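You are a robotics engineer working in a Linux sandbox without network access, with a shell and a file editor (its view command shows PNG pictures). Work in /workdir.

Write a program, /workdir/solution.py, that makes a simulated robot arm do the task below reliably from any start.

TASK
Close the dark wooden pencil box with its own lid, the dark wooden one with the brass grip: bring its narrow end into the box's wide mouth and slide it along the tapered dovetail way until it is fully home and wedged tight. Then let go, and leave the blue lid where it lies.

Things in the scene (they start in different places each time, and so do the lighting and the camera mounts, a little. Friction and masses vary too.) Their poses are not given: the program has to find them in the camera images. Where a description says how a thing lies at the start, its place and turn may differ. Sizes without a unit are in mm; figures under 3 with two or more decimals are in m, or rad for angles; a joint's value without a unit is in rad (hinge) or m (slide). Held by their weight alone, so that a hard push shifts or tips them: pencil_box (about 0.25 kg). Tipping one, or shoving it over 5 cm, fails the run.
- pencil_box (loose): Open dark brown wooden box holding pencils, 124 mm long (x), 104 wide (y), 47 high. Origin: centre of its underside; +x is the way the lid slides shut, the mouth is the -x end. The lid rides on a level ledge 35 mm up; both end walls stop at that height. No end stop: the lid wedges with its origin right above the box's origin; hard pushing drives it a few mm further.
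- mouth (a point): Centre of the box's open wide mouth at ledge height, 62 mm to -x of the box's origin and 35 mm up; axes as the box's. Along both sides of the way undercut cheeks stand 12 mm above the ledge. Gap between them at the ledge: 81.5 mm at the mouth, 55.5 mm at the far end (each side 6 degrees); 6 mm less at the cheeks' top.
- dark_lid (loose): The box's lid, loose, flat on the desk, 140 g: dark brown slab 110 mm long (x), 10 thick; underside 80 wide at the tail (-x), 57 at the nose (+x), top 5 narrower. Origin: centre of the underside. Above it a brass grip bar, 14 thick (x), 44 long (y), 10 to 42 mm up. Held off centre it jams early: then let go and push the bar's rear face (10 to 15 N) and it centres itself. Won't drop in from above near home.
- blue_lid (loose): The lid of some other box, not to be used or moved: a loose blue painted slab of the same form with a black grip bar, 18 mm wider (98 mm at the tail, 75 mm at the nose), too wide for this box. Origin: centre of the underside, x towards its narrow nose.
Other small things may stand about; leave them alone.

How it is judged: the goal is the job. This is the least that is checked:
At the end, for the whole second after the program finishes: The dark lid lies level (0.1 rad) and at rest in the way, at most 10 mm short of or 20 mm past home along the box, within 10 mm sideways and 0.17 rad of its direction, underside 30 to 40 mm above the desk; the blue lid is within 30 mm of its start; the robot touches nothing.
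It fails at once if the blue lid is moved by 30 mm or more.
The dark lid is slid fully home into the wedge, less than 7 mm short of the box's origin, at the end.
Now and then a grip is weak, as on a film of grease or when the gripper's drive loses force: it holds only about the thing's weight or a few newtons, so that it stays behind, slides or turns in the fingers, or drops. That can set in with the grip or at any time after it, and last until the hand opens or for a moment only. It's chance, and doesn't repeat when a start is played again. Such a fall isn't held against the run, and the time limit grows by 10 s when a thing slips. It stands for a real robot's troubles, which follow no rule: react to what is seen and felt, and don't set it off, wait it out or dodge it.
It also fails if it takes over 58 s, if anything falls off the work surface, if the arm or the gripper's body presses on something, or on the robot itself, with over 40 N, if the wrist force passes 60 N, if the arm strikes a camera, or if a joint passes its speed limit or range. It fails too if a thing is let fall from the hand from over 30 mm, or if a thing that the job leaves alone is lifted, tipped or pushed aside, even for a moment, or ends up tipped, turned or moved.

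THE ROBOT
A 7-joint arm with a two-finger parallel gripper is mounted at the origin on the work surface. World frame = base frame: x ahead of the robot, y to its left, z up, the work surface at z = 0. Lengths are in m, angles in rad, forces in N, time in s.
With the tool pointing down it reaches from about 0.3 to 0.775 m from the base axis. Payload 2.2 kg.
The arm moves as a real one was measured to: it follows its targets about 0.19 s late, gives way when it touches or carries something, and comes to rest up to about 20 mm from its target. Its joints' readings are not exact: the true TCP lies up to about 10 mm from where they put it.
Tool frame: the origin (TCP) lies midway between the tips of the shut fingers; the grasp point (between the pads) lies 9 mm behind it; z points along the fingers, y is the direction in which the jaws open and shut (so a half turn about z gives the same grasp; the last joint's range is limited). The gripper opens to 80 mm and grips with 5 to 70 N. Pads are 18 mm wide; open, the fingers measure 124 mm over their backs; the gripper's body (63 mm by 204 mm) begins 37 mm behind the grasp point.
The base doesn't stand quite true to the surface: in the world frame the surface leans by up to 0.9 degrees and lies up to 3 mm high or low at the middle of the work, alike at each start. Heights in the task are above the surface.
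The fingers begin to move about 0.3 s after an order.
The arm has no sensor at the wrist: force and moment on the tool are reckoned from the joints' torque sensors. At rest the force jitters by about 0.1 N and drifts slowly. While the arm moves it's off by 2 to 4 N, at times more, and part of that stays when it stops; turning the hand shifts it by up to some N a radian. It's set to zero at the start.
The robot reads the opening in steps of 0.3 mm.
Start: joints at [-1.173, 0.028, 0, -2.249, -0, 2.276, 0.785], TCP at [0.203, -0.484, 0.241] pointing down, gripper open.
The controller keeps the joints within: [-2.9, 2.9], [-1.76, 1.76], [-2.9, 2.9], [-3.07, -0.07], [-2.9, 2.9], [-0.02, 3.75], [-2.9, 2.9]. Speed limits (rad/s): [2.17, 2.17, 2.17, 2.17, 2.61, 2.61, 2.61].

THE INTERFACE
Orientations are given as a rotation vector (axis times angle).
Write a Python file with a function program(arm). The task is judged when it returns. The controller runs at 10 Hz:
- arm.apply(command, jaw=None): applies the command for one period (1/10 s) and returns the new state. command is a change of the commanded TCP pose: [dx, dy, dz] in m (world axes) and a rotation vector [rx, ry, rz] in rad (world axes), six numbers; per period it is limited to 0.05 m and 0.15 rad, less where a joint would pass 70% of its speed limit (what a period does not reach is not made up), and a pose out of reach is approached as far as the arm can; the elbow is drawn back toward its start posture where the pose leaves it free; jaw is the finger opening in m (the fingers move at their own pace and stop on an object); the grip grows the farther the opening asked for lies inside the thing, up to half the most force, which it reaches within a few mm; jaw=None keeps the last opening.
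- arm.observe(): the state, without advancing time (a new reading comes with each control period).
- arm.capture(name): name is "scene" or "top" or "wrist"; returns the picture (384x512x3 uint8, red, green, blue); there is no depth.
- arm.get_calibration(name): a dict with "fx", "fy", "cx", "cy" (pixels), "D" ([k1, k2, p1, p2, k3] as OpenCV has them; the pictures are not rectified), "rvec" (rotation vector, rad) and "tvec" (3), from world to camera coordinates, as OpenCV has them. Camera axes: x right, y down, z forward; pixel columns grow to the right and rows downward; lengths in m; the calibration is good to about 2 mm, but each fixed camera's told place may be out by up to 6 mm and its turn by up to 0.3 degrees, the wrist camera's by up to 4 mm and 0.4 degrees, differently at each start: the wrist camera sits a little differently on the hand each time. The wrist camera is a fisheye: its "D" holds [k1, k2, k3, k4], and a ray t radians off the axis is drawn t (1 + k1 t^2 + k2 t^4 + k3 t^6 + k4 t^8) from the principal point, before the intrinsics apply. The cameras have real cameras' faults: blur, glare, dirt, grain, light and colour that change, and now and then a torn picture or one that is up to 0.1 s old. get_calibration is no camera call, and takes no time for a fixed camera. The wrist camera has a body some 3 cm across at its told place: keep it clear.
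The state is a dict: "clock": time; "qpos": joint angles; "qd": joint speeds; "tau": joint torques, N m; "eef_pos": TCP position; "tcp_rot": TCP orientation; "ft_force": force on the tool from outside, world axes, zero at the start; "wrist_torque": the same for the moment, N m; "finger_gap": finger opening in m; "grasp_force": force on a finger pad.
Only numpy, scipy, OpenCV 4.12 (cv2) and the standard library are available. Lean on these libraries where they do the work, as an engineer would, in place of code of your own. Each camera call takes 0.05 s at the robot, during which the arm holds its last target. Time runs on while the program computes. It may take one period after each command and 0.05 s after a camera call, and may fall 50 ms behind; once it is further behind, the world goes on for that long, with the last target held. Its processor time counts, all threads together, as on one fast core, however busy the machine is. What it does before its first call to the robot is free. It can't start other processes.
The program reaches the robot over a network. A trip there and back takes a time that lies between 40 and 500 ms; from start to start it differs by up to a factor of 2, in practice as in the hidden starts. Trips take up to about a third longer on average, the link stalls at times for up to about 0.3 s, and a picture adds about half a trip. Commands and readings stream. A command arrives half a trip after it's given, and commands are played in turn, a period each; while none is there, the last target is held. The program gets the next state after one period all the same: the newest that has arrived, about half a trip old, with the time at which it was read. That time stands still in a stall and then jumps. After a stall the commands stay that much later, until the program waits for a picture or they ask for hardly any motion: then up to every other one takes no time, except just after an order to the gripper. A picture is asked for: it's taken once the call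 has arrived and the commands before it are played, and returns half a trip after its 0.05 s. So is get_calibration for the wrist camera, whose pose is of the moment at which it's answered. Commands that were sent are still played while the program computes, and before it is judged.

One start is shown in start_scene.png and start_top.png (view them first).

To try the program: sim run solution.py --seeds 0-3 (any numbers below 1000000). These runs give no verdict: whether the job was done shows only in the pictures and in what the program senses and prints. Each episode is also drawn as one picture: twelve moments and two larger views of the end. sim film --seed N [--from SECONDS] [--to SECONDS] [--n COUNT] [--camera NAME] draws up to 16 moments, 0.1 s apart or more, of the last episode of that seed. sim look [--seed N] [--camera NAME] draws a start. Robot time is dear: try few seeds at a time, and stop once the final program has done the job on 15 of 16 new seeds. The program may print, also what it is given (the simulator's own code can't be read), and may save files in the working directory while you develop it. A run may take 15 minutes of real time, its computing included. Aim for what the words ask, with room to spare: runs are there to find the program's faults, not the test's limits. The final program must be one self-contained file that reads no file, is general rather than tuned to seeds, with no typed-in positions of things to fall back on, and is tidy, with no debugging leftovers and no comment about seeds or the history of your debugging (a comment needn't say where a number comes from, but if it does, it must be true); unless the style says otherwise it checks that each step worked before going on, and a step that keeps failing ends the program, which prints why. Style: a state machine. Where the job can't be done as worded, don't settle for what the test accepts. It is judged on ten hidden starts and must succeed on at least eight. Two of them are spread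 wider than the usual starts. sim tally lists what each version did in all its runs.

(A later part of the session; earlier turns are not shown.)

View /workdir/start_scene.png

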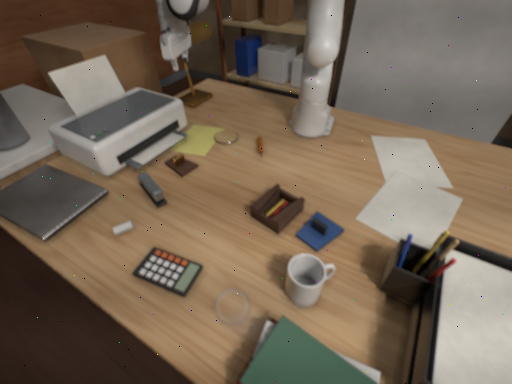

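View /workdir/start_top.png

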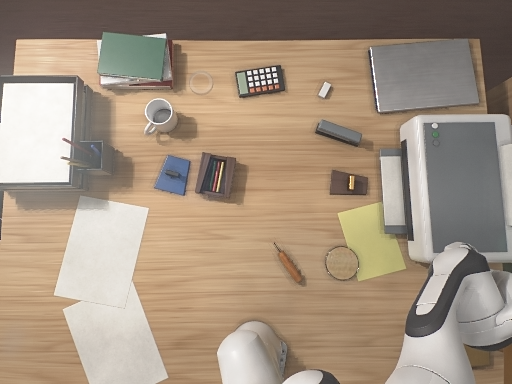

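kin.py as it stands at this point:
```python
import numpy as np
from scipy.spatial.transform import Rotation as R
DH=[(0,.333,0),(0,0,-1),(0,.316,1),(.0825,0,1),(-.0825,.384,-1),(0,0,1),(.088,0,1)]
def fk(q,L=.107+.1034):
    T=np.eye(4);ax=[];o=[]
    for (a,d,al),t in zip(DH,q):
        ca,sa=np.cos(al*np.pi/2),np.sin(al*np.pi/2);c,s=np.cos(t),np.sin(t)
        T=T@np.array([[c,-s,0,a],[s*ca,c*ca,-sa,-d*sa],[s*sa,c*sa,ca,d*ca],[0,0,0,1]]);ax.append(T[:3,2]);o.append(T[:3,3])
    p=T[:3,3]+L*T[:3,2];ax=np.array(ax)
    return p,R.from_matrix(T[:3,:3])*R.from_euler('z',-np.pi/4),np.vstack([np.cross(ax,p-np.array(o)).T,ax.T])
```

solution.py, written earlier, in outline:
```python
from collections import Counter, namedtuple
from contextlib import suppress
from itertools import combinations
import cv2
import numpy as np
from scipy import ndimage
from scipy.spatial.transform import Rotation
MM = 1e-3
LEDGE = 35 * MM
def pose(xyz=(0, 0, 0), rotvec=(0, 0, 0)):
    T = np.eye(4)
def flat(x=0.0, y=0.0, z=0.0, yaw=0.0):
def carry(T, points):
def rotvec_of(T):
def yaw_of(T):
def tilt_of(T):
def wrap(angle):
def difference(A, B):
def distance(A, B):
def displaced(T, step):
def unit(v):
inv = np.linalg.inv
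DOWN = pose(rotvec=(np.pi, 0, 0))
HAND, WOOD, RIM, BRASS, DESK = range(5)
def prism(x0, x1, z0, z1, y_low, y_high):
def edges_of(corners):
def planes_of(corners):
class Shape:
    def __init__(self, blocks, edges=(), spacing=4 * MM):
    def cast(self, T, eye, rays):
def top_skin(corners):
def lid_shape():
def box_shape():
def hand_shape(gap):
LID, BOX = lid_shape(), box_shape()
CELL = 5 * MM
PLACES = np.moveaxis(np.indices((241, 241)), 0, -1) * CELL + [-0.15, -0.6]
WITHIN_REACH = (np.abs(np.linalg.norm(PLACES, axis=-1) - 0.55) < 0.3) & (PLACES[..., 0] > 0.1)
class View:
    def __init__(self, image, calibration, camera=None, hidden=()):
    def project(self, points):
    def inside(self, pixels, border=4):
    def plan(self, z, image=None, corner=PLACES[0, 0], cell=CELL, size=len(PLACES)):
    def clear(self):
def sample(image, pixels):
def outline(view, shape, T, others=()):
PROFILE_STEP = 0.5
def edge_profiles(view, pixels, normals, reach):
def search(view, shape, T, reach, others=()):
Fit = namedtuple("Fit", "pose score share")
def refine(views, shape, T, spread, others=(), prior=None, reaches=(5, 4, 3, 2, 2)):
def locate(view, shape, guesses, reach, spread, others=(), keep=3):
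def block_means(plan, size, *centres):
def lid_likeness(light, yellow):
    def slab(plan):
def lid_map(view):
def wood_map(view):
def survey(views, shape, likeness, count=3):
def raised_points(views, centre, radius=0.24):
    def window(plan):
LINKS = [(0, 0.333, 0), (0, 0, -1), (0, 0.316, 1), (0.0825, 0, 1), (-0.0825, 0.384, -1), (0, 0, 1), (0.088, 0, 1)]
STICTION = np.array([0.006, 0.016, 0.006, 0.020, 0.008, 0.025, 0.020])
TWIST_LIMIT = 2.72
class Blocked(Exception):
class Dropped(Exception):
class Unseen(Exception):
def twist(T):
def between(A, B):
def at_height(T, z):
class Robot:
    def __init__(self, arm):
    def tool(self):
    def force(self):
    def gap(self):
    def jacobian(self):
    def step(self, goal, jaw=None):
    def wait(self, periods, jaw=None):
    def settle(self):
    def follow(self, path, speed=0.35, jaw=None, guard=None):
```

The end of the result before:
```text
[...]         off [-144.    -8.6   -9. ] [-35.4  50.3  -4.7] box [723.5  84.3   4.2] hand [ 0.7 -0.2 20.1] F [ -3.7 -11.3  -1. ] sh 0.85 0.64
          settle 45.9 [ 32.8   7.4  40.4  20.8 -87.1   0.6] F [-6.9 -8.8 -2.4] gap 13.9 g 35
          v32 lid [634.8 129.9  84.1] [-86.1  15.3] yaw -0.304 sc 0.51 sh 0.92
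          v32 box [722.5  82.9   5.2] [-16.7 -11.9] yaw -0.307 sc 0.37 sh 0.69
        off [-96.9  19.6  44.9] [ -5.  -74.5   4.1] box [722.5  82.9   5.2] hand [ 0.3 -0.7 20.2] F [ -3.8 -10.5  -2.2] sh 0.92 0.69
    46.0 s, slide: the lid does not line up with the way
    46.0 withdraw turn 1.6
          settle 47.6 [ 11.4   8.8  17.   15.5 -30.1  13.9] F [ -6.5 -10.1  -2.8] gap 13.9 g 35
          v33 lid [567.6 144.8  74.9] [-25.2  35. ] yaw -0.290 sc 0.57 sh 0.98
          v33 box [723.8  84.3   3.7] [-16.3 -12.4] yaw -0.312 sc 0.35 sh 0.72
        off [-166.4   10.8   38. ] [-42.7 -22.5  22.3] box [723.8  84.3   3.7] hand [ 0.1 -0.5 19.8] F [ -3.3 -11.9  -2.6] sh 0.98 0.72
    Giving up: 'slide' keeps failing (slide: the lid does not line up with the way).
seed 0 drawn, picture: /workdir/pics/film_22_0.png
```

```bash
cd /workdir; cat > a3.py <<'E'
import pickle,sys;from kin import fk;from solution import *
np.set_printoptions(precision=0,suppress=True,linewidth=220)
L=pickle.load(open(f'd/e{sys.argv[1]}.pkl','rb'));S=L['steps']
for i,(g,lead,h,s,st) in enumerate(S):
    if 15.3<s['clock']<20.2:
        p,r,J=fk(s['qpos'],.2192);print('%.1f'%s['clock'],g[:3,3]*1e3,lead*1e3,h*9,'q',(s['qpos']-S[160][3]['qpos'])*1e3,s['eef_pos']*1e3)
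E
python3 a3.py 0
cat > ov.py <<'E'
import pickle,sys,viz,solution as S;from solution import *
def load(s):
    L=pickle.load(open(f'd/e{s}.pkl','rb'))
    return L,[View(v['im'],v['cal'],v['cam'],[(hand_shape(v['gap']),v['tool'])]) for v in L['views']]
if __name__=='__main__':
    ims=[]
    for arg in sys.argv[1:]:
        s,ids=arg.split(':');L,V=load(s)
        for i in ([int(x)%len(V) for x in ids.split(',')] if ids else range(2,len(V))):
            b={}
            for f in L['fits']:
                if f[0]==i: b[f[1]]=f[-1][0]
            if b: ims.append(viz.draw(S,V[i],[(LID if k else BOX,b[k]) for k in sorted(b)[::-1]],560,text=f"{s}:{i} {L['views'][i]['st']} {L['views'][i]['t']:.1f}"))
    viz.mont(ims,3)
E
python3 ov.py 0:5,6,9,13,15,17
```

View /workdir/m.png

```text
15.3 [560.  87.  79.] [ 1.  5. -4. -5. 20. -5.] [ 9.  9.  5.  9. -9. -9.  9.] q [ -70. -176.   -4. -279. -104.    9. -126.] [533.  54.  92.]
15.4 [570.  95.  79.] [  1.   2.  -4.  -7.  20. -10.] [ 9.  9. -2.  9. -8. -9.  9.] q [ -43. -147.   -4. -229. -104.  -13.  -72.] [545.  70.  92.]
15.5 [578. 101.  80.] [  1.  -1.  -4.  -8.  20. -17.] [ 9.  9. -9.  9. -4. -9.  9.] q [ -24. -121.   -4. -184. -104.  -33.  -29.] [555.  81.  92.]
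15.6 [584. 105.  80.] [  1.  -1.  -4.  -6.  20. -20.] [ 9.  9. -9.  9. -0. -9.  9.] q [  -8.  -94.   -6. -138. -104.  -53.   10.] [566.  90.  91.]
15.7 [587. 108.  80.] [  1.  -0.  -4.  -5.  20. -23.] [ 9.  9. -9.  9.  3. -9.  9.] q [   5.  -68.  -13.  -95. -104.  -72.   44.] [576.  95.  91.]
15.8 [589. 108.  80.] [  1.  -0.  -4.  -5.  20. -24.] [ 9.  9. -9.  9.  5. -9.  9.] q [  13.  -47.  -18.  -61. -104.  -86.   66.] [584.  97.  90.]
15.9 [589. 108.  77.] [ 11.   2.   0.   5. -29. -20.] [ 9.  9. -9.  9.  2.  9.  9.] q [  18.  -31.  -22.  -35. -104.  -96.   83.] [591.  99.  89.]
16.0 [589. 108.  72.] [ 11.   2.   0.   3. -29. -17.] [ 9.  9. -9.  9. -2.  9.  9.] q [  22.  -20.  -24.  -18. -104. -100.   92.] [595. 101.  88.]
16.1 [589. 108.  70.] [ 11.   2.   0.   2. -30. -15.] [ 9.  9. -9.  9. -5.  9.  9.] q [  25.  -13.  -26.   -6. -104.  -99.   96.] [599. 102.  89.]
16.2 [589. 108.  70.] [ 11.   2.   0.   2. -30. -15.] [ 9.  9. -9.  9. -5.  9.  9.] q [  28.   -8.  -29.    1. -104.  -94.   97.] [602. 103.  89.]
16.3 [589. 108.  70.] [ 11.   2.   0.   2. -30. -15.] [ 9.  9. -9.  9. -5.  9.  9.] q [  30.   -2.  -31.    4. -104.  -89.   97.] [603. 103.  87.]
16.4 [589. 108.  70.] [ 11.   2.   0.   2. -30. -15.] [ 9.  9. -9.  9. -5.  9.  9.] q [  32.    3.  -33.    5. -104.  -85.   97.] [603. 103.  84.]
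16.5 [589. 108.  70.] [ 11.   2.   0.   2. -30. -15.] [ 9.  9. -9.  9. -5.  9.  9.] q [  34.    7.  -35.    6. -104.  -83.   97.] [603. 103.  83.]
16.6 [589. 108.  70.] [ 11.   2.   0.   2. -30. -15.] [ 9.  9. -9.  9. -5.  9.  9.] q [  35.    8.  -36.    6. -104.  -83.   97.] [603. 103.  82.]
16.9 [603. 103.  81.] [ -5.   0. -13.   8.   7.  14.] [-9.  9.  9. -6.  9.  9. -9.] q [  38.    8.  -39.    7. -104.  -83.   97.] [604. 103.  83.]
17.0 [601. 104.  76.] [ -8.  -0. -15.   7.  13.  14.] [-9.  9.  9. -9.  9.  9. -9.] q [  38.    9.  -39.    7. -104.  -83.   97.] [604. 103.  82.]
17.1 [599. 106.  71.] [ -8.  -0. -15.   7.  13.  14.] [-9.  9.  9. -9.  9.  9. -9.] q [  38.   13.  -39.    2. -100.  -83.   93.] [600. 102.  77.]
17.2 [598. 107.  66.] [ -8.  -0. -15.   7.  13.  14.] [-9.  9.  9. -9.  9.  9. -9.] q [ 38.  22. -38.  -8. -85. -78.  80.] [593. 103.  69.]
17.3 [597. 107.  64.] [ -9.  -0. -15.   7.  13.  13.] [-9.  9.  9. -9.  9.  9. -9.] q [ 32.  32. -30. -19. -65. -61.  62.] [589. 105.  60.]
17.4 [597. 107.  64.] [ -9.  -0. -15.   7.  13.  13.] [-9.  9.  9. -9.  9.  9. -9.] q [ 21.  42. -18. -26. -47. -44.  42.] [586. 106.  53.]
17.5 [597. 107.  64.] [ -9.  -1. -14.   7.  12.  13.] [-9.  9.  9. -9.  9.  9. -9.] q [ 11.  48.  -9. -31. -35. -33.  28.] [584. 106.  49.]
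17.6 [597. 107.  64.] [ -9.  -1. -14.   7.  12.  12.] [-9.  9.  9. -9.  9.  9. -9.] q [  5.  50.  -6. -32. -30. -29.  21.] [584. 106.  48.]
17.7 [597. 107.  64.] [ -9.  -1. -14.   6.  12.  12.] [-9.  9.  9. -9.  9.  9. -9.] q [  4.  50.  -6. -32. -28. -28.  19.] [584. 105.  48.]
18.0 [586. 106.  49.] [ -2.   0.  -2.   9. -10.  12.] [-9. -2.  9. -8.  9.  9. -9.] q [  4.  50.  -5. -32. -25. -27.  18.] [584. 106.  48.]
18.1 [588. 107.  54.] [  5.   1.   8.  12. -31.  12.] [-9. -9.  9. -4.  9.  9. -9.] q [  4.  50.  -6. -32. -25. -25.  18.] [585. 106.  48.]
18.2 [592. 107.  58.] [ 10.   2.  12.  14. -40.  12.] [-9. -9.  9.  0.  9.  9. -9.] q [  4.  48.  -5. -32. -23. -13.  17.] [588. 106.  50.]
18.3 [595. 108.  63.] [ 14.   3.  15.  15. -48.  11.] [-9. -9.  9.  4.  9.  9. -9.] q [  4.  37.  -5. -27. -18.  -2.  13.] [596. 108.  59.]
18.4 [596. 108.  64.] [ 16.   3.  17.  15. -53.  11.] [-9. -9.  9.  6.  9.  9. -9.] q [  4.  25.  -4. -18. -12.  -0.   9.] [603. 110.  70.]
18.5 [596. 108.  64.] [ 16.   3.  18.  15. -54.  11.] [-9. -9.  9.  6.  9.  9. -9.] q [ 2. 13. -1. -9. -6. -0.  5.] [611. 111.  82.]
18.6 [596. 108.  64.] [ 16.   3.  18.  14. -54.  11.] [-9. -9.  9.  6.  9.  9. -9.] q [ 0.  4. -0. -2. -2. -0.  2.] [617. 112.  90.]
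18.7 [596. 108.  64.] [ 15.   3.  18.  14. -54.  11.] [-9. -9.  9.  6.  9.  9. -9.] q [ 0.  0. -0. -0. -0. -0.  0.] [618. 112.  93.]
18.8 [596. 108.  64.] [ 15.   3.  18.  14. -54.  11.] [-9. -9.  9.  6.  9.  9. -9.] q [0. 0. 0. 0. 0. 0. 0.] [619. 112.  93.]
19.1 [617. 112.  92.] [  4.   1.   6.   1.  -3. -10.] [ 1. -3. -0.  5. -2. -4.  5.] q [-0. -0.  0. -0.  1.  0. -1.] [619. 112.  93.]
19.2 [615. 112.  89.] [ -8.  -2. -12. -11.  39. -12.] [ 9.  9. -9.  1. -9. -9.  9.] q [-0.  0.  0. -0.  1.  0. -1.] [618. 112.  93.]
19.3 [611. 112.  84.] [-14.  -2. -17. -13.  51. -11.] [ 9.  9. -9. -5. -9. -9.  9.] q [-0.  1.  0. -4.  1. -6. -1.] [615. 112.  90.]
19.4 [606. 111.  79.] [-18.  -3. -21. -15.  60. -11.] [ 9.  9. -9. -9. -9. -9.  9.] q [  0.  10.  -0. -15.   1. -25.  -1.] [604. 110.  79.]
19.5 [602. 111.  74.] [-19.  -3. -20. -16.  60. -11.] [ 9.  9. -9. -9. -9. -9.  9.] q [  3.  26.  -3. -27.   1. -33.   2.] [592. 108.  64.]
19.6 [600. 111.  71.] [-19.  -3. -19. -16.  60. -11.] [ 9.  9. -9. -9. -9. -9.  9.] q [  9.  43.  -9. -35.   1. -39.   7.] [582. 107.  50.]
19.7 [599. 111.  70.] [-19.  -3. -18. -17.  58. -11.] [ 9.  9. -9. -8. -9. -9.  9.] q [ 18.  56. -15. -38.   1. -46.  14.] [575. 107.  41.]
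19.8 [599. 111.  70.] [-19.  -4. -18. -17.  58. -11.] [ 9.  9. -9. -8. -9. -9.  9.] q [ 25.  62. -21. -39.  -2. -53.  21.] [571. 107.  36.]
19.9 [599. 111.  70.] [-19.  -4. -17. -18.  58. -11.] [ 9.  9. -9. -8. -9. -9.  9.] q [ 31.  63. -25. -39.  -4. -59.  27.] [569. 107.  35.]
20.0 [599. 111.  70.] [-19.  -4. -17. -18.  57. -11.] [ 9.  9. -9. -8. -9. -9.  9.] q [ 34.  63. -27. -39.  -5. -61.  30.] [569. 108.  35.]
```

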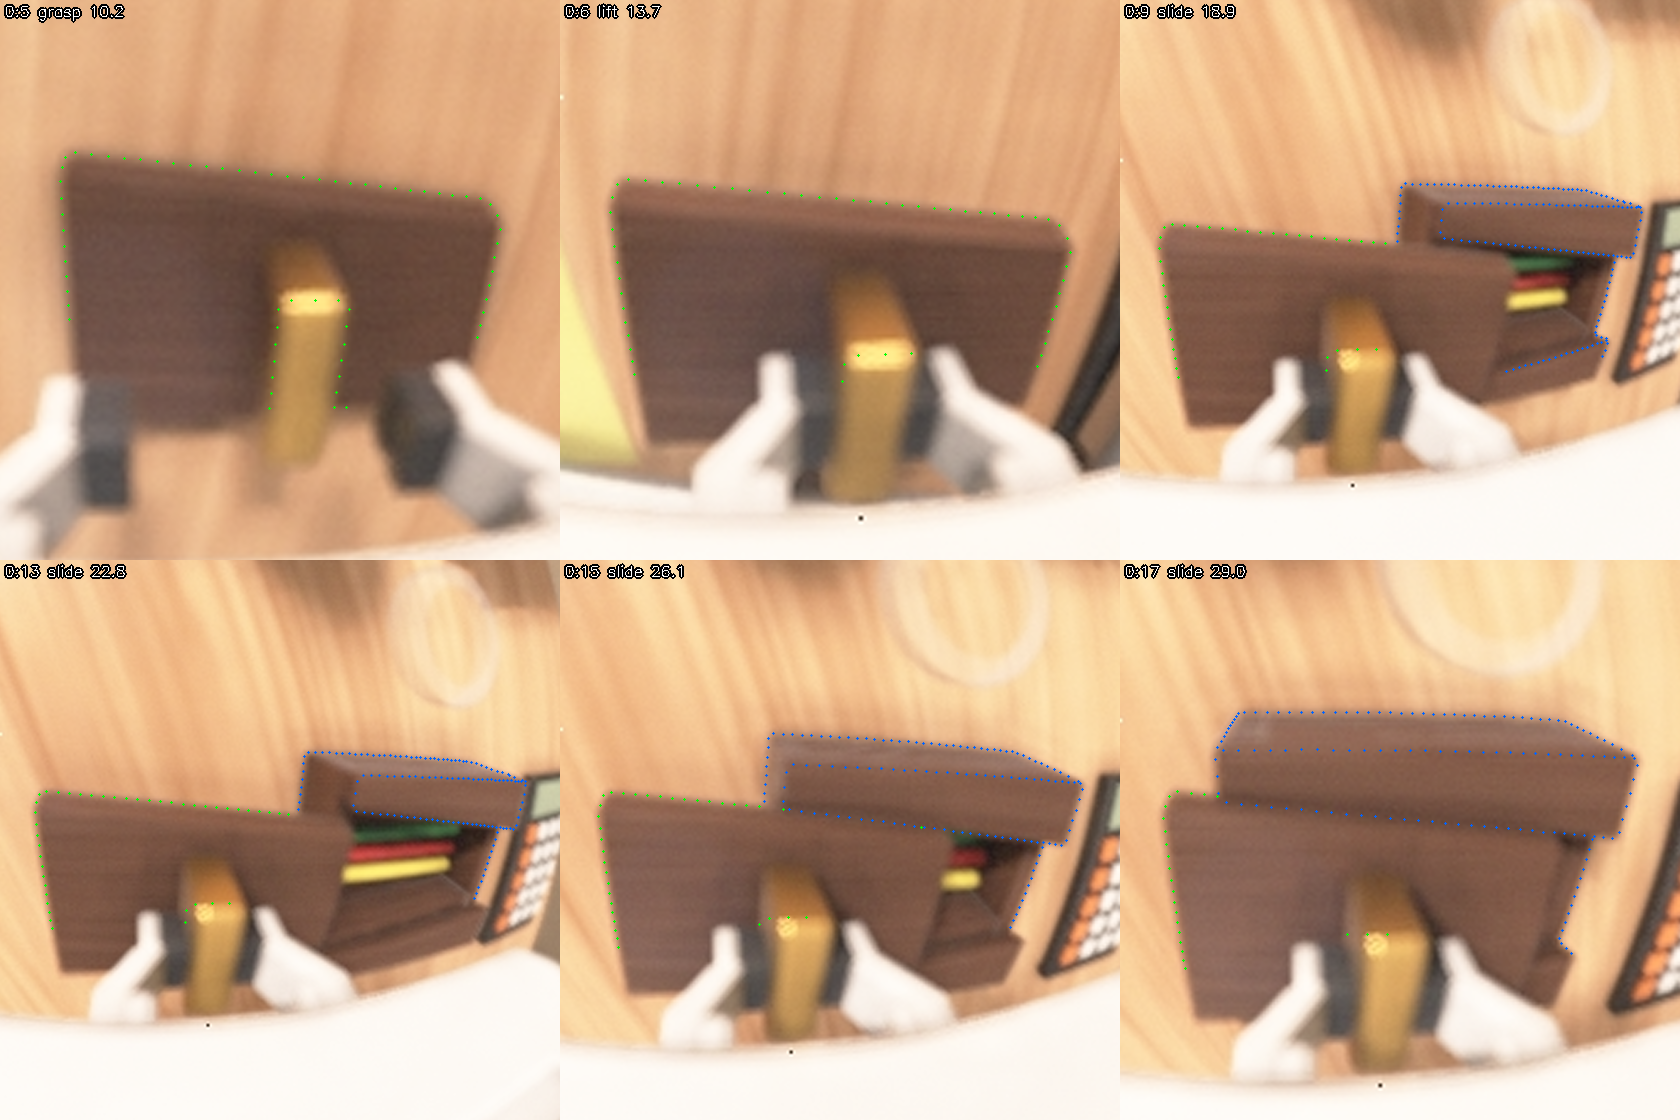

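```bash
cd /workdir; cat > a3.py <<'E'
import pickle,sys;from kin import fk;from solution import *
np.set_printoptions(precision=0,suppress=True,linewidth=220,formatter={'float':lambda x:'%4.0f'%x})
L=pickle.load(open(f'd/e{sys.argv[1]}.pkl','rb'));S=L['steps']
# commanded pose is not logged: rebuild it, undoing the anchors
C=L['views'][0]['tool'].copy();pg=C.copy();pl=np.zeros(6);out=[]
tools=[v['tool'] for v in L['views']];vt=np.array([v['t'] for v in L['views']])
for i,(g,lead,h,s,st) in enumerate(S):
    if i>3 and np.allclose(S[i-1][0],S[i-2][0]) and not np.allclose(g,pg):
        ps=S[i-1][3];k=np.flatnonzero((vt>ps['clock'])&(vt<=s['clock']));T=tools[k[-1]] if len(k) else pose(ps['eef_pos'],ps['tcp_rot'])
        d=unit(difference(S[i+1][0],g))
        if unit(difference(g,T))@d>unit(difference(g,pg))@d: pg=T
    C=displaced(C,difference(g,pg)+lead-pl);pg,pl=g,lead
    J=fk(s['qpos'],.2192)[2];e=np.linalg.pinv(J)@difference(C,pose(s['eef_pos'],s['tcp_rot']));out.append((C,s))
    if i+1<len(S) and i>3 and np.allclose(g,S[i-1][0]) and not np.allclose(g,S[i+1][0]): print('%.1f'%s['clock'],'eq',e*1e3,'dq',(s['qpos']-S[i-7][3]['qpos'])*1e3,difference(C,pose(s['eef_pos'],s['tcp_rot']))*1e3)
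    elif 17.9<s['clock']<20: print('      %.1f'%s['clock'],'eq',e*1e3,s['qd']*1e3)
pickle.dump(out,open('d/cmd0.pkl','wb'))
E
python3 a3.py 0
```

```text
4.0 eq [  -2    4    6   21    7  -35  -14] dq [ 118   70  -92  105    6  -26  -21] [   0    1    4    3   18   10]
6.7 eq [  -1  -36    1  -26   -1  -11  -16] dq [ -16  -35  -56  -44   -0   -9 -239] [  -8    3    7   -5    3   16]
8.5 eq [   5    1   -5    1  -23   24   -5] dq [  10  136  -35  122   -7    6  -28] [   4   -4    2  -25  -13   22]
9.9 eq [  19   -7  -16   -8  -19   28   31] dq [  29  136  -22  -21    0  130    9] [   4   -2    3  -30  -15   -9]
12.2 eq [  20   -5  -18  -12  -14   32   26] dq [   5   -0   -5    0    0    1    0] [   2   -1    2  -25  -15   -8]
13.6 eq [  -3  -33    5  -25    1   -8  -14] dq [   0  -54    0  -11   -0  -45   -1] [  -4    4    9    1   -1   15]
16.6 eq [  11    3   -9    9   -7   14   24] dq [  17   39  -14   41   -0   13   14] [   7    2    3   -3  -22  -15]
17.7 eq [ -14  -18   14  -24   12   27  -22] dq [ -34   42   33  -40   77   55  -78] [  -1    1    5   17  -19   10]
      18.0 eq [ -15  -39   14  -21   12   28  -23] [  -0   -1    1   -1    3    0   -3]
      18.1 eq [ -18  -58   18  -12   16   31  -26] [   0   -1    1    2   10   72   -7]
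      18.2 eq [ -22  -61   21   -1   20   25  -30] [  -1  -56    2   13   31  133  -24]
      18.3 eq [ -23  -54   23    6   22   18  -32] [  -3 -126    7   80   58   52  -41]
      18.4 eq [ -22  -43   20    4   20   18  -31] [ -14 -134   19  102   67    4  -44]
      18.5 eq [ -18  -31   16   -5   16   17  -27] [ -17 -108   20   84   49    1  -35]
      18.6 eq [ -15  -23   14  -13   13   17  -25] [  -9  -58    3   41   25   -1  -20]
      18.7 eq [ -14  -20   13  -15   12   17  -24] [  -3  -19    0   -0    7    1   -6]
18.8 eq [ -14  -20   13  -16   11   17  -23] dq [  -4  -50    6   32   25   25  -18] [   1    0    8   13  -20   11]
      19.1 eq [   1   -9   -1  -20    4  -23    9] [  -1    1   -1   -3   -1   -1    0]
      19.2 eq [  13   16  -12  -29   -9  -44   26] [  -2   -2   -0  -16    1    3   -1]
      19.3 eq [  21   21  -19  -37  -17  -48   37] [   0   30    1  -73    2 -144    3]
      19.4 eq [  29   21  -26  -34  -25  -40   49] [   6  138  -10 -119   -2 -142    8]
      19.5 eq [  36   12  -31  -22  -31  -42   56] [  48  178  -45 -102    0  -55   39]
      19.6 eq [  37   -1  -32  -14  -32  -44   57] [  79  151  -65  -60    0  -57   63]
      19.7 eq [  34  -13  -30  -10  -30  -40   51] [  85   95  -62  -14  -13  -75   74]
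      19.8 eq [  28  -21  -26  -11  -26  -33   42] [  73   39  -50    0  -27  -72   75]
      19.9 eq [  23  -23  -23  -11  -23  -27   35] [  40   -2  -28    0  -15  -27   40]
20.0 eq [  21  -23  -22  -12  -22  -26   33] dq [  34   62  -27  -34   -6  -55   30] [  -4   -4    7  -27   10  -10]
21.4 eq [   1  -39   -6  -30  -15  -22  -10] dq [  -2  -24   -1    8   -0  -40   -1] [  -9   -6   11  -13   12   18]
22.6 eq [ -13  -39   12  -43   11   26  -22] dq [ -16  -10   29  -31   30  106  -36] [  -5   -1   10   13  -21   10]
24.7 eq [  -0    2   -6   22  -14  -34  -13] dq [  -6   50   -6   85   -6  -43   -5] [   3   -5    4  -14   12   20]
26.0 eq [  18    3  -19   23  -19  -32   29] dq [  29    8  -15   42  -26  -40   28] [   3   -2    5  -26    8  -11]
27.5 eq [  10    8  -15   26  -11  -33   21] dq [  -9   61   -5  105   -1  -41    4] [   2   -4    3  -20   12  -14]
28.7 eq [   3    5   -3   26  -12  -33  -13] dq [  15   11    7   24  -32  -27   -0] [   3   -1    5  -13   10   22]
31.8 eq [  13  -37  -11  -30  -17  -21   18] dq [   1  -38    0  -26   -0  -27    0] [  -9   -2   10  -18    9   -1]
33.3 eq [  -9    2    8    9    4   14  -22] dq [  -8   42    0   42    0   42   -9] [   7    1    3   10  -19   16]
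34.2 eq [ -15  -25   14  -13   13  -23  -26] dq [  -4   29    6  -29   -0  -26   -6] [  -5   -1    8   13   15   10]
35.4 eq [ -14  -23   12  -15   12   15  -25] dq [  -7  -50    7   62   14   30  -10] [   1    1   10   17  -19   13]
37.2 eq [   7  -37   -5  -28   -4  -21   17] dq [   1  -45    0  -34    0  -26    1] [  -9   -2    9   -6   10  -12]
39.0 eq [  -6   -1    1   20   -4  -34  -17] dq [ -20   84   -3   84    0  -14  -10] [   3   -3    5   -5   13   15]
40.0 eq [  15  -13  -17    7  -19  -34   23] dq [  29   -0   -0   20   -4  -26   -0] [   0   -3    8  -23    8   -7]
40.9 eq [  17  -27  -17  -26  -18    8   27] dq [   0    0  -11  -21   -8   -8    0] [  -3   -2    8  -16  -14  -10]
42.3 eq [  15  -37  -13  -30  -18  -21   22] dq [   4  -39    0  -27   -2  -26    1] [  -9   -3   10  -19    8   -5]
43.7 eq [ -13    2   12    8   10   15  -23] dq [ -15   40    6   37   -0   49   -5] [   6    2    3   15  -18   13]
44.7 eq [ -16  -26   15  -14   15  -22  -27] dq [ -10   31    8  -28   11  -26  -11] [  -5    0    8   14   15   10]
45.9 eq [ -13  -22   12  -20   10   20  -24] dq [  -8  -46    6   59    8   45  -13] [  -0    0    8   14  -19   13]
```

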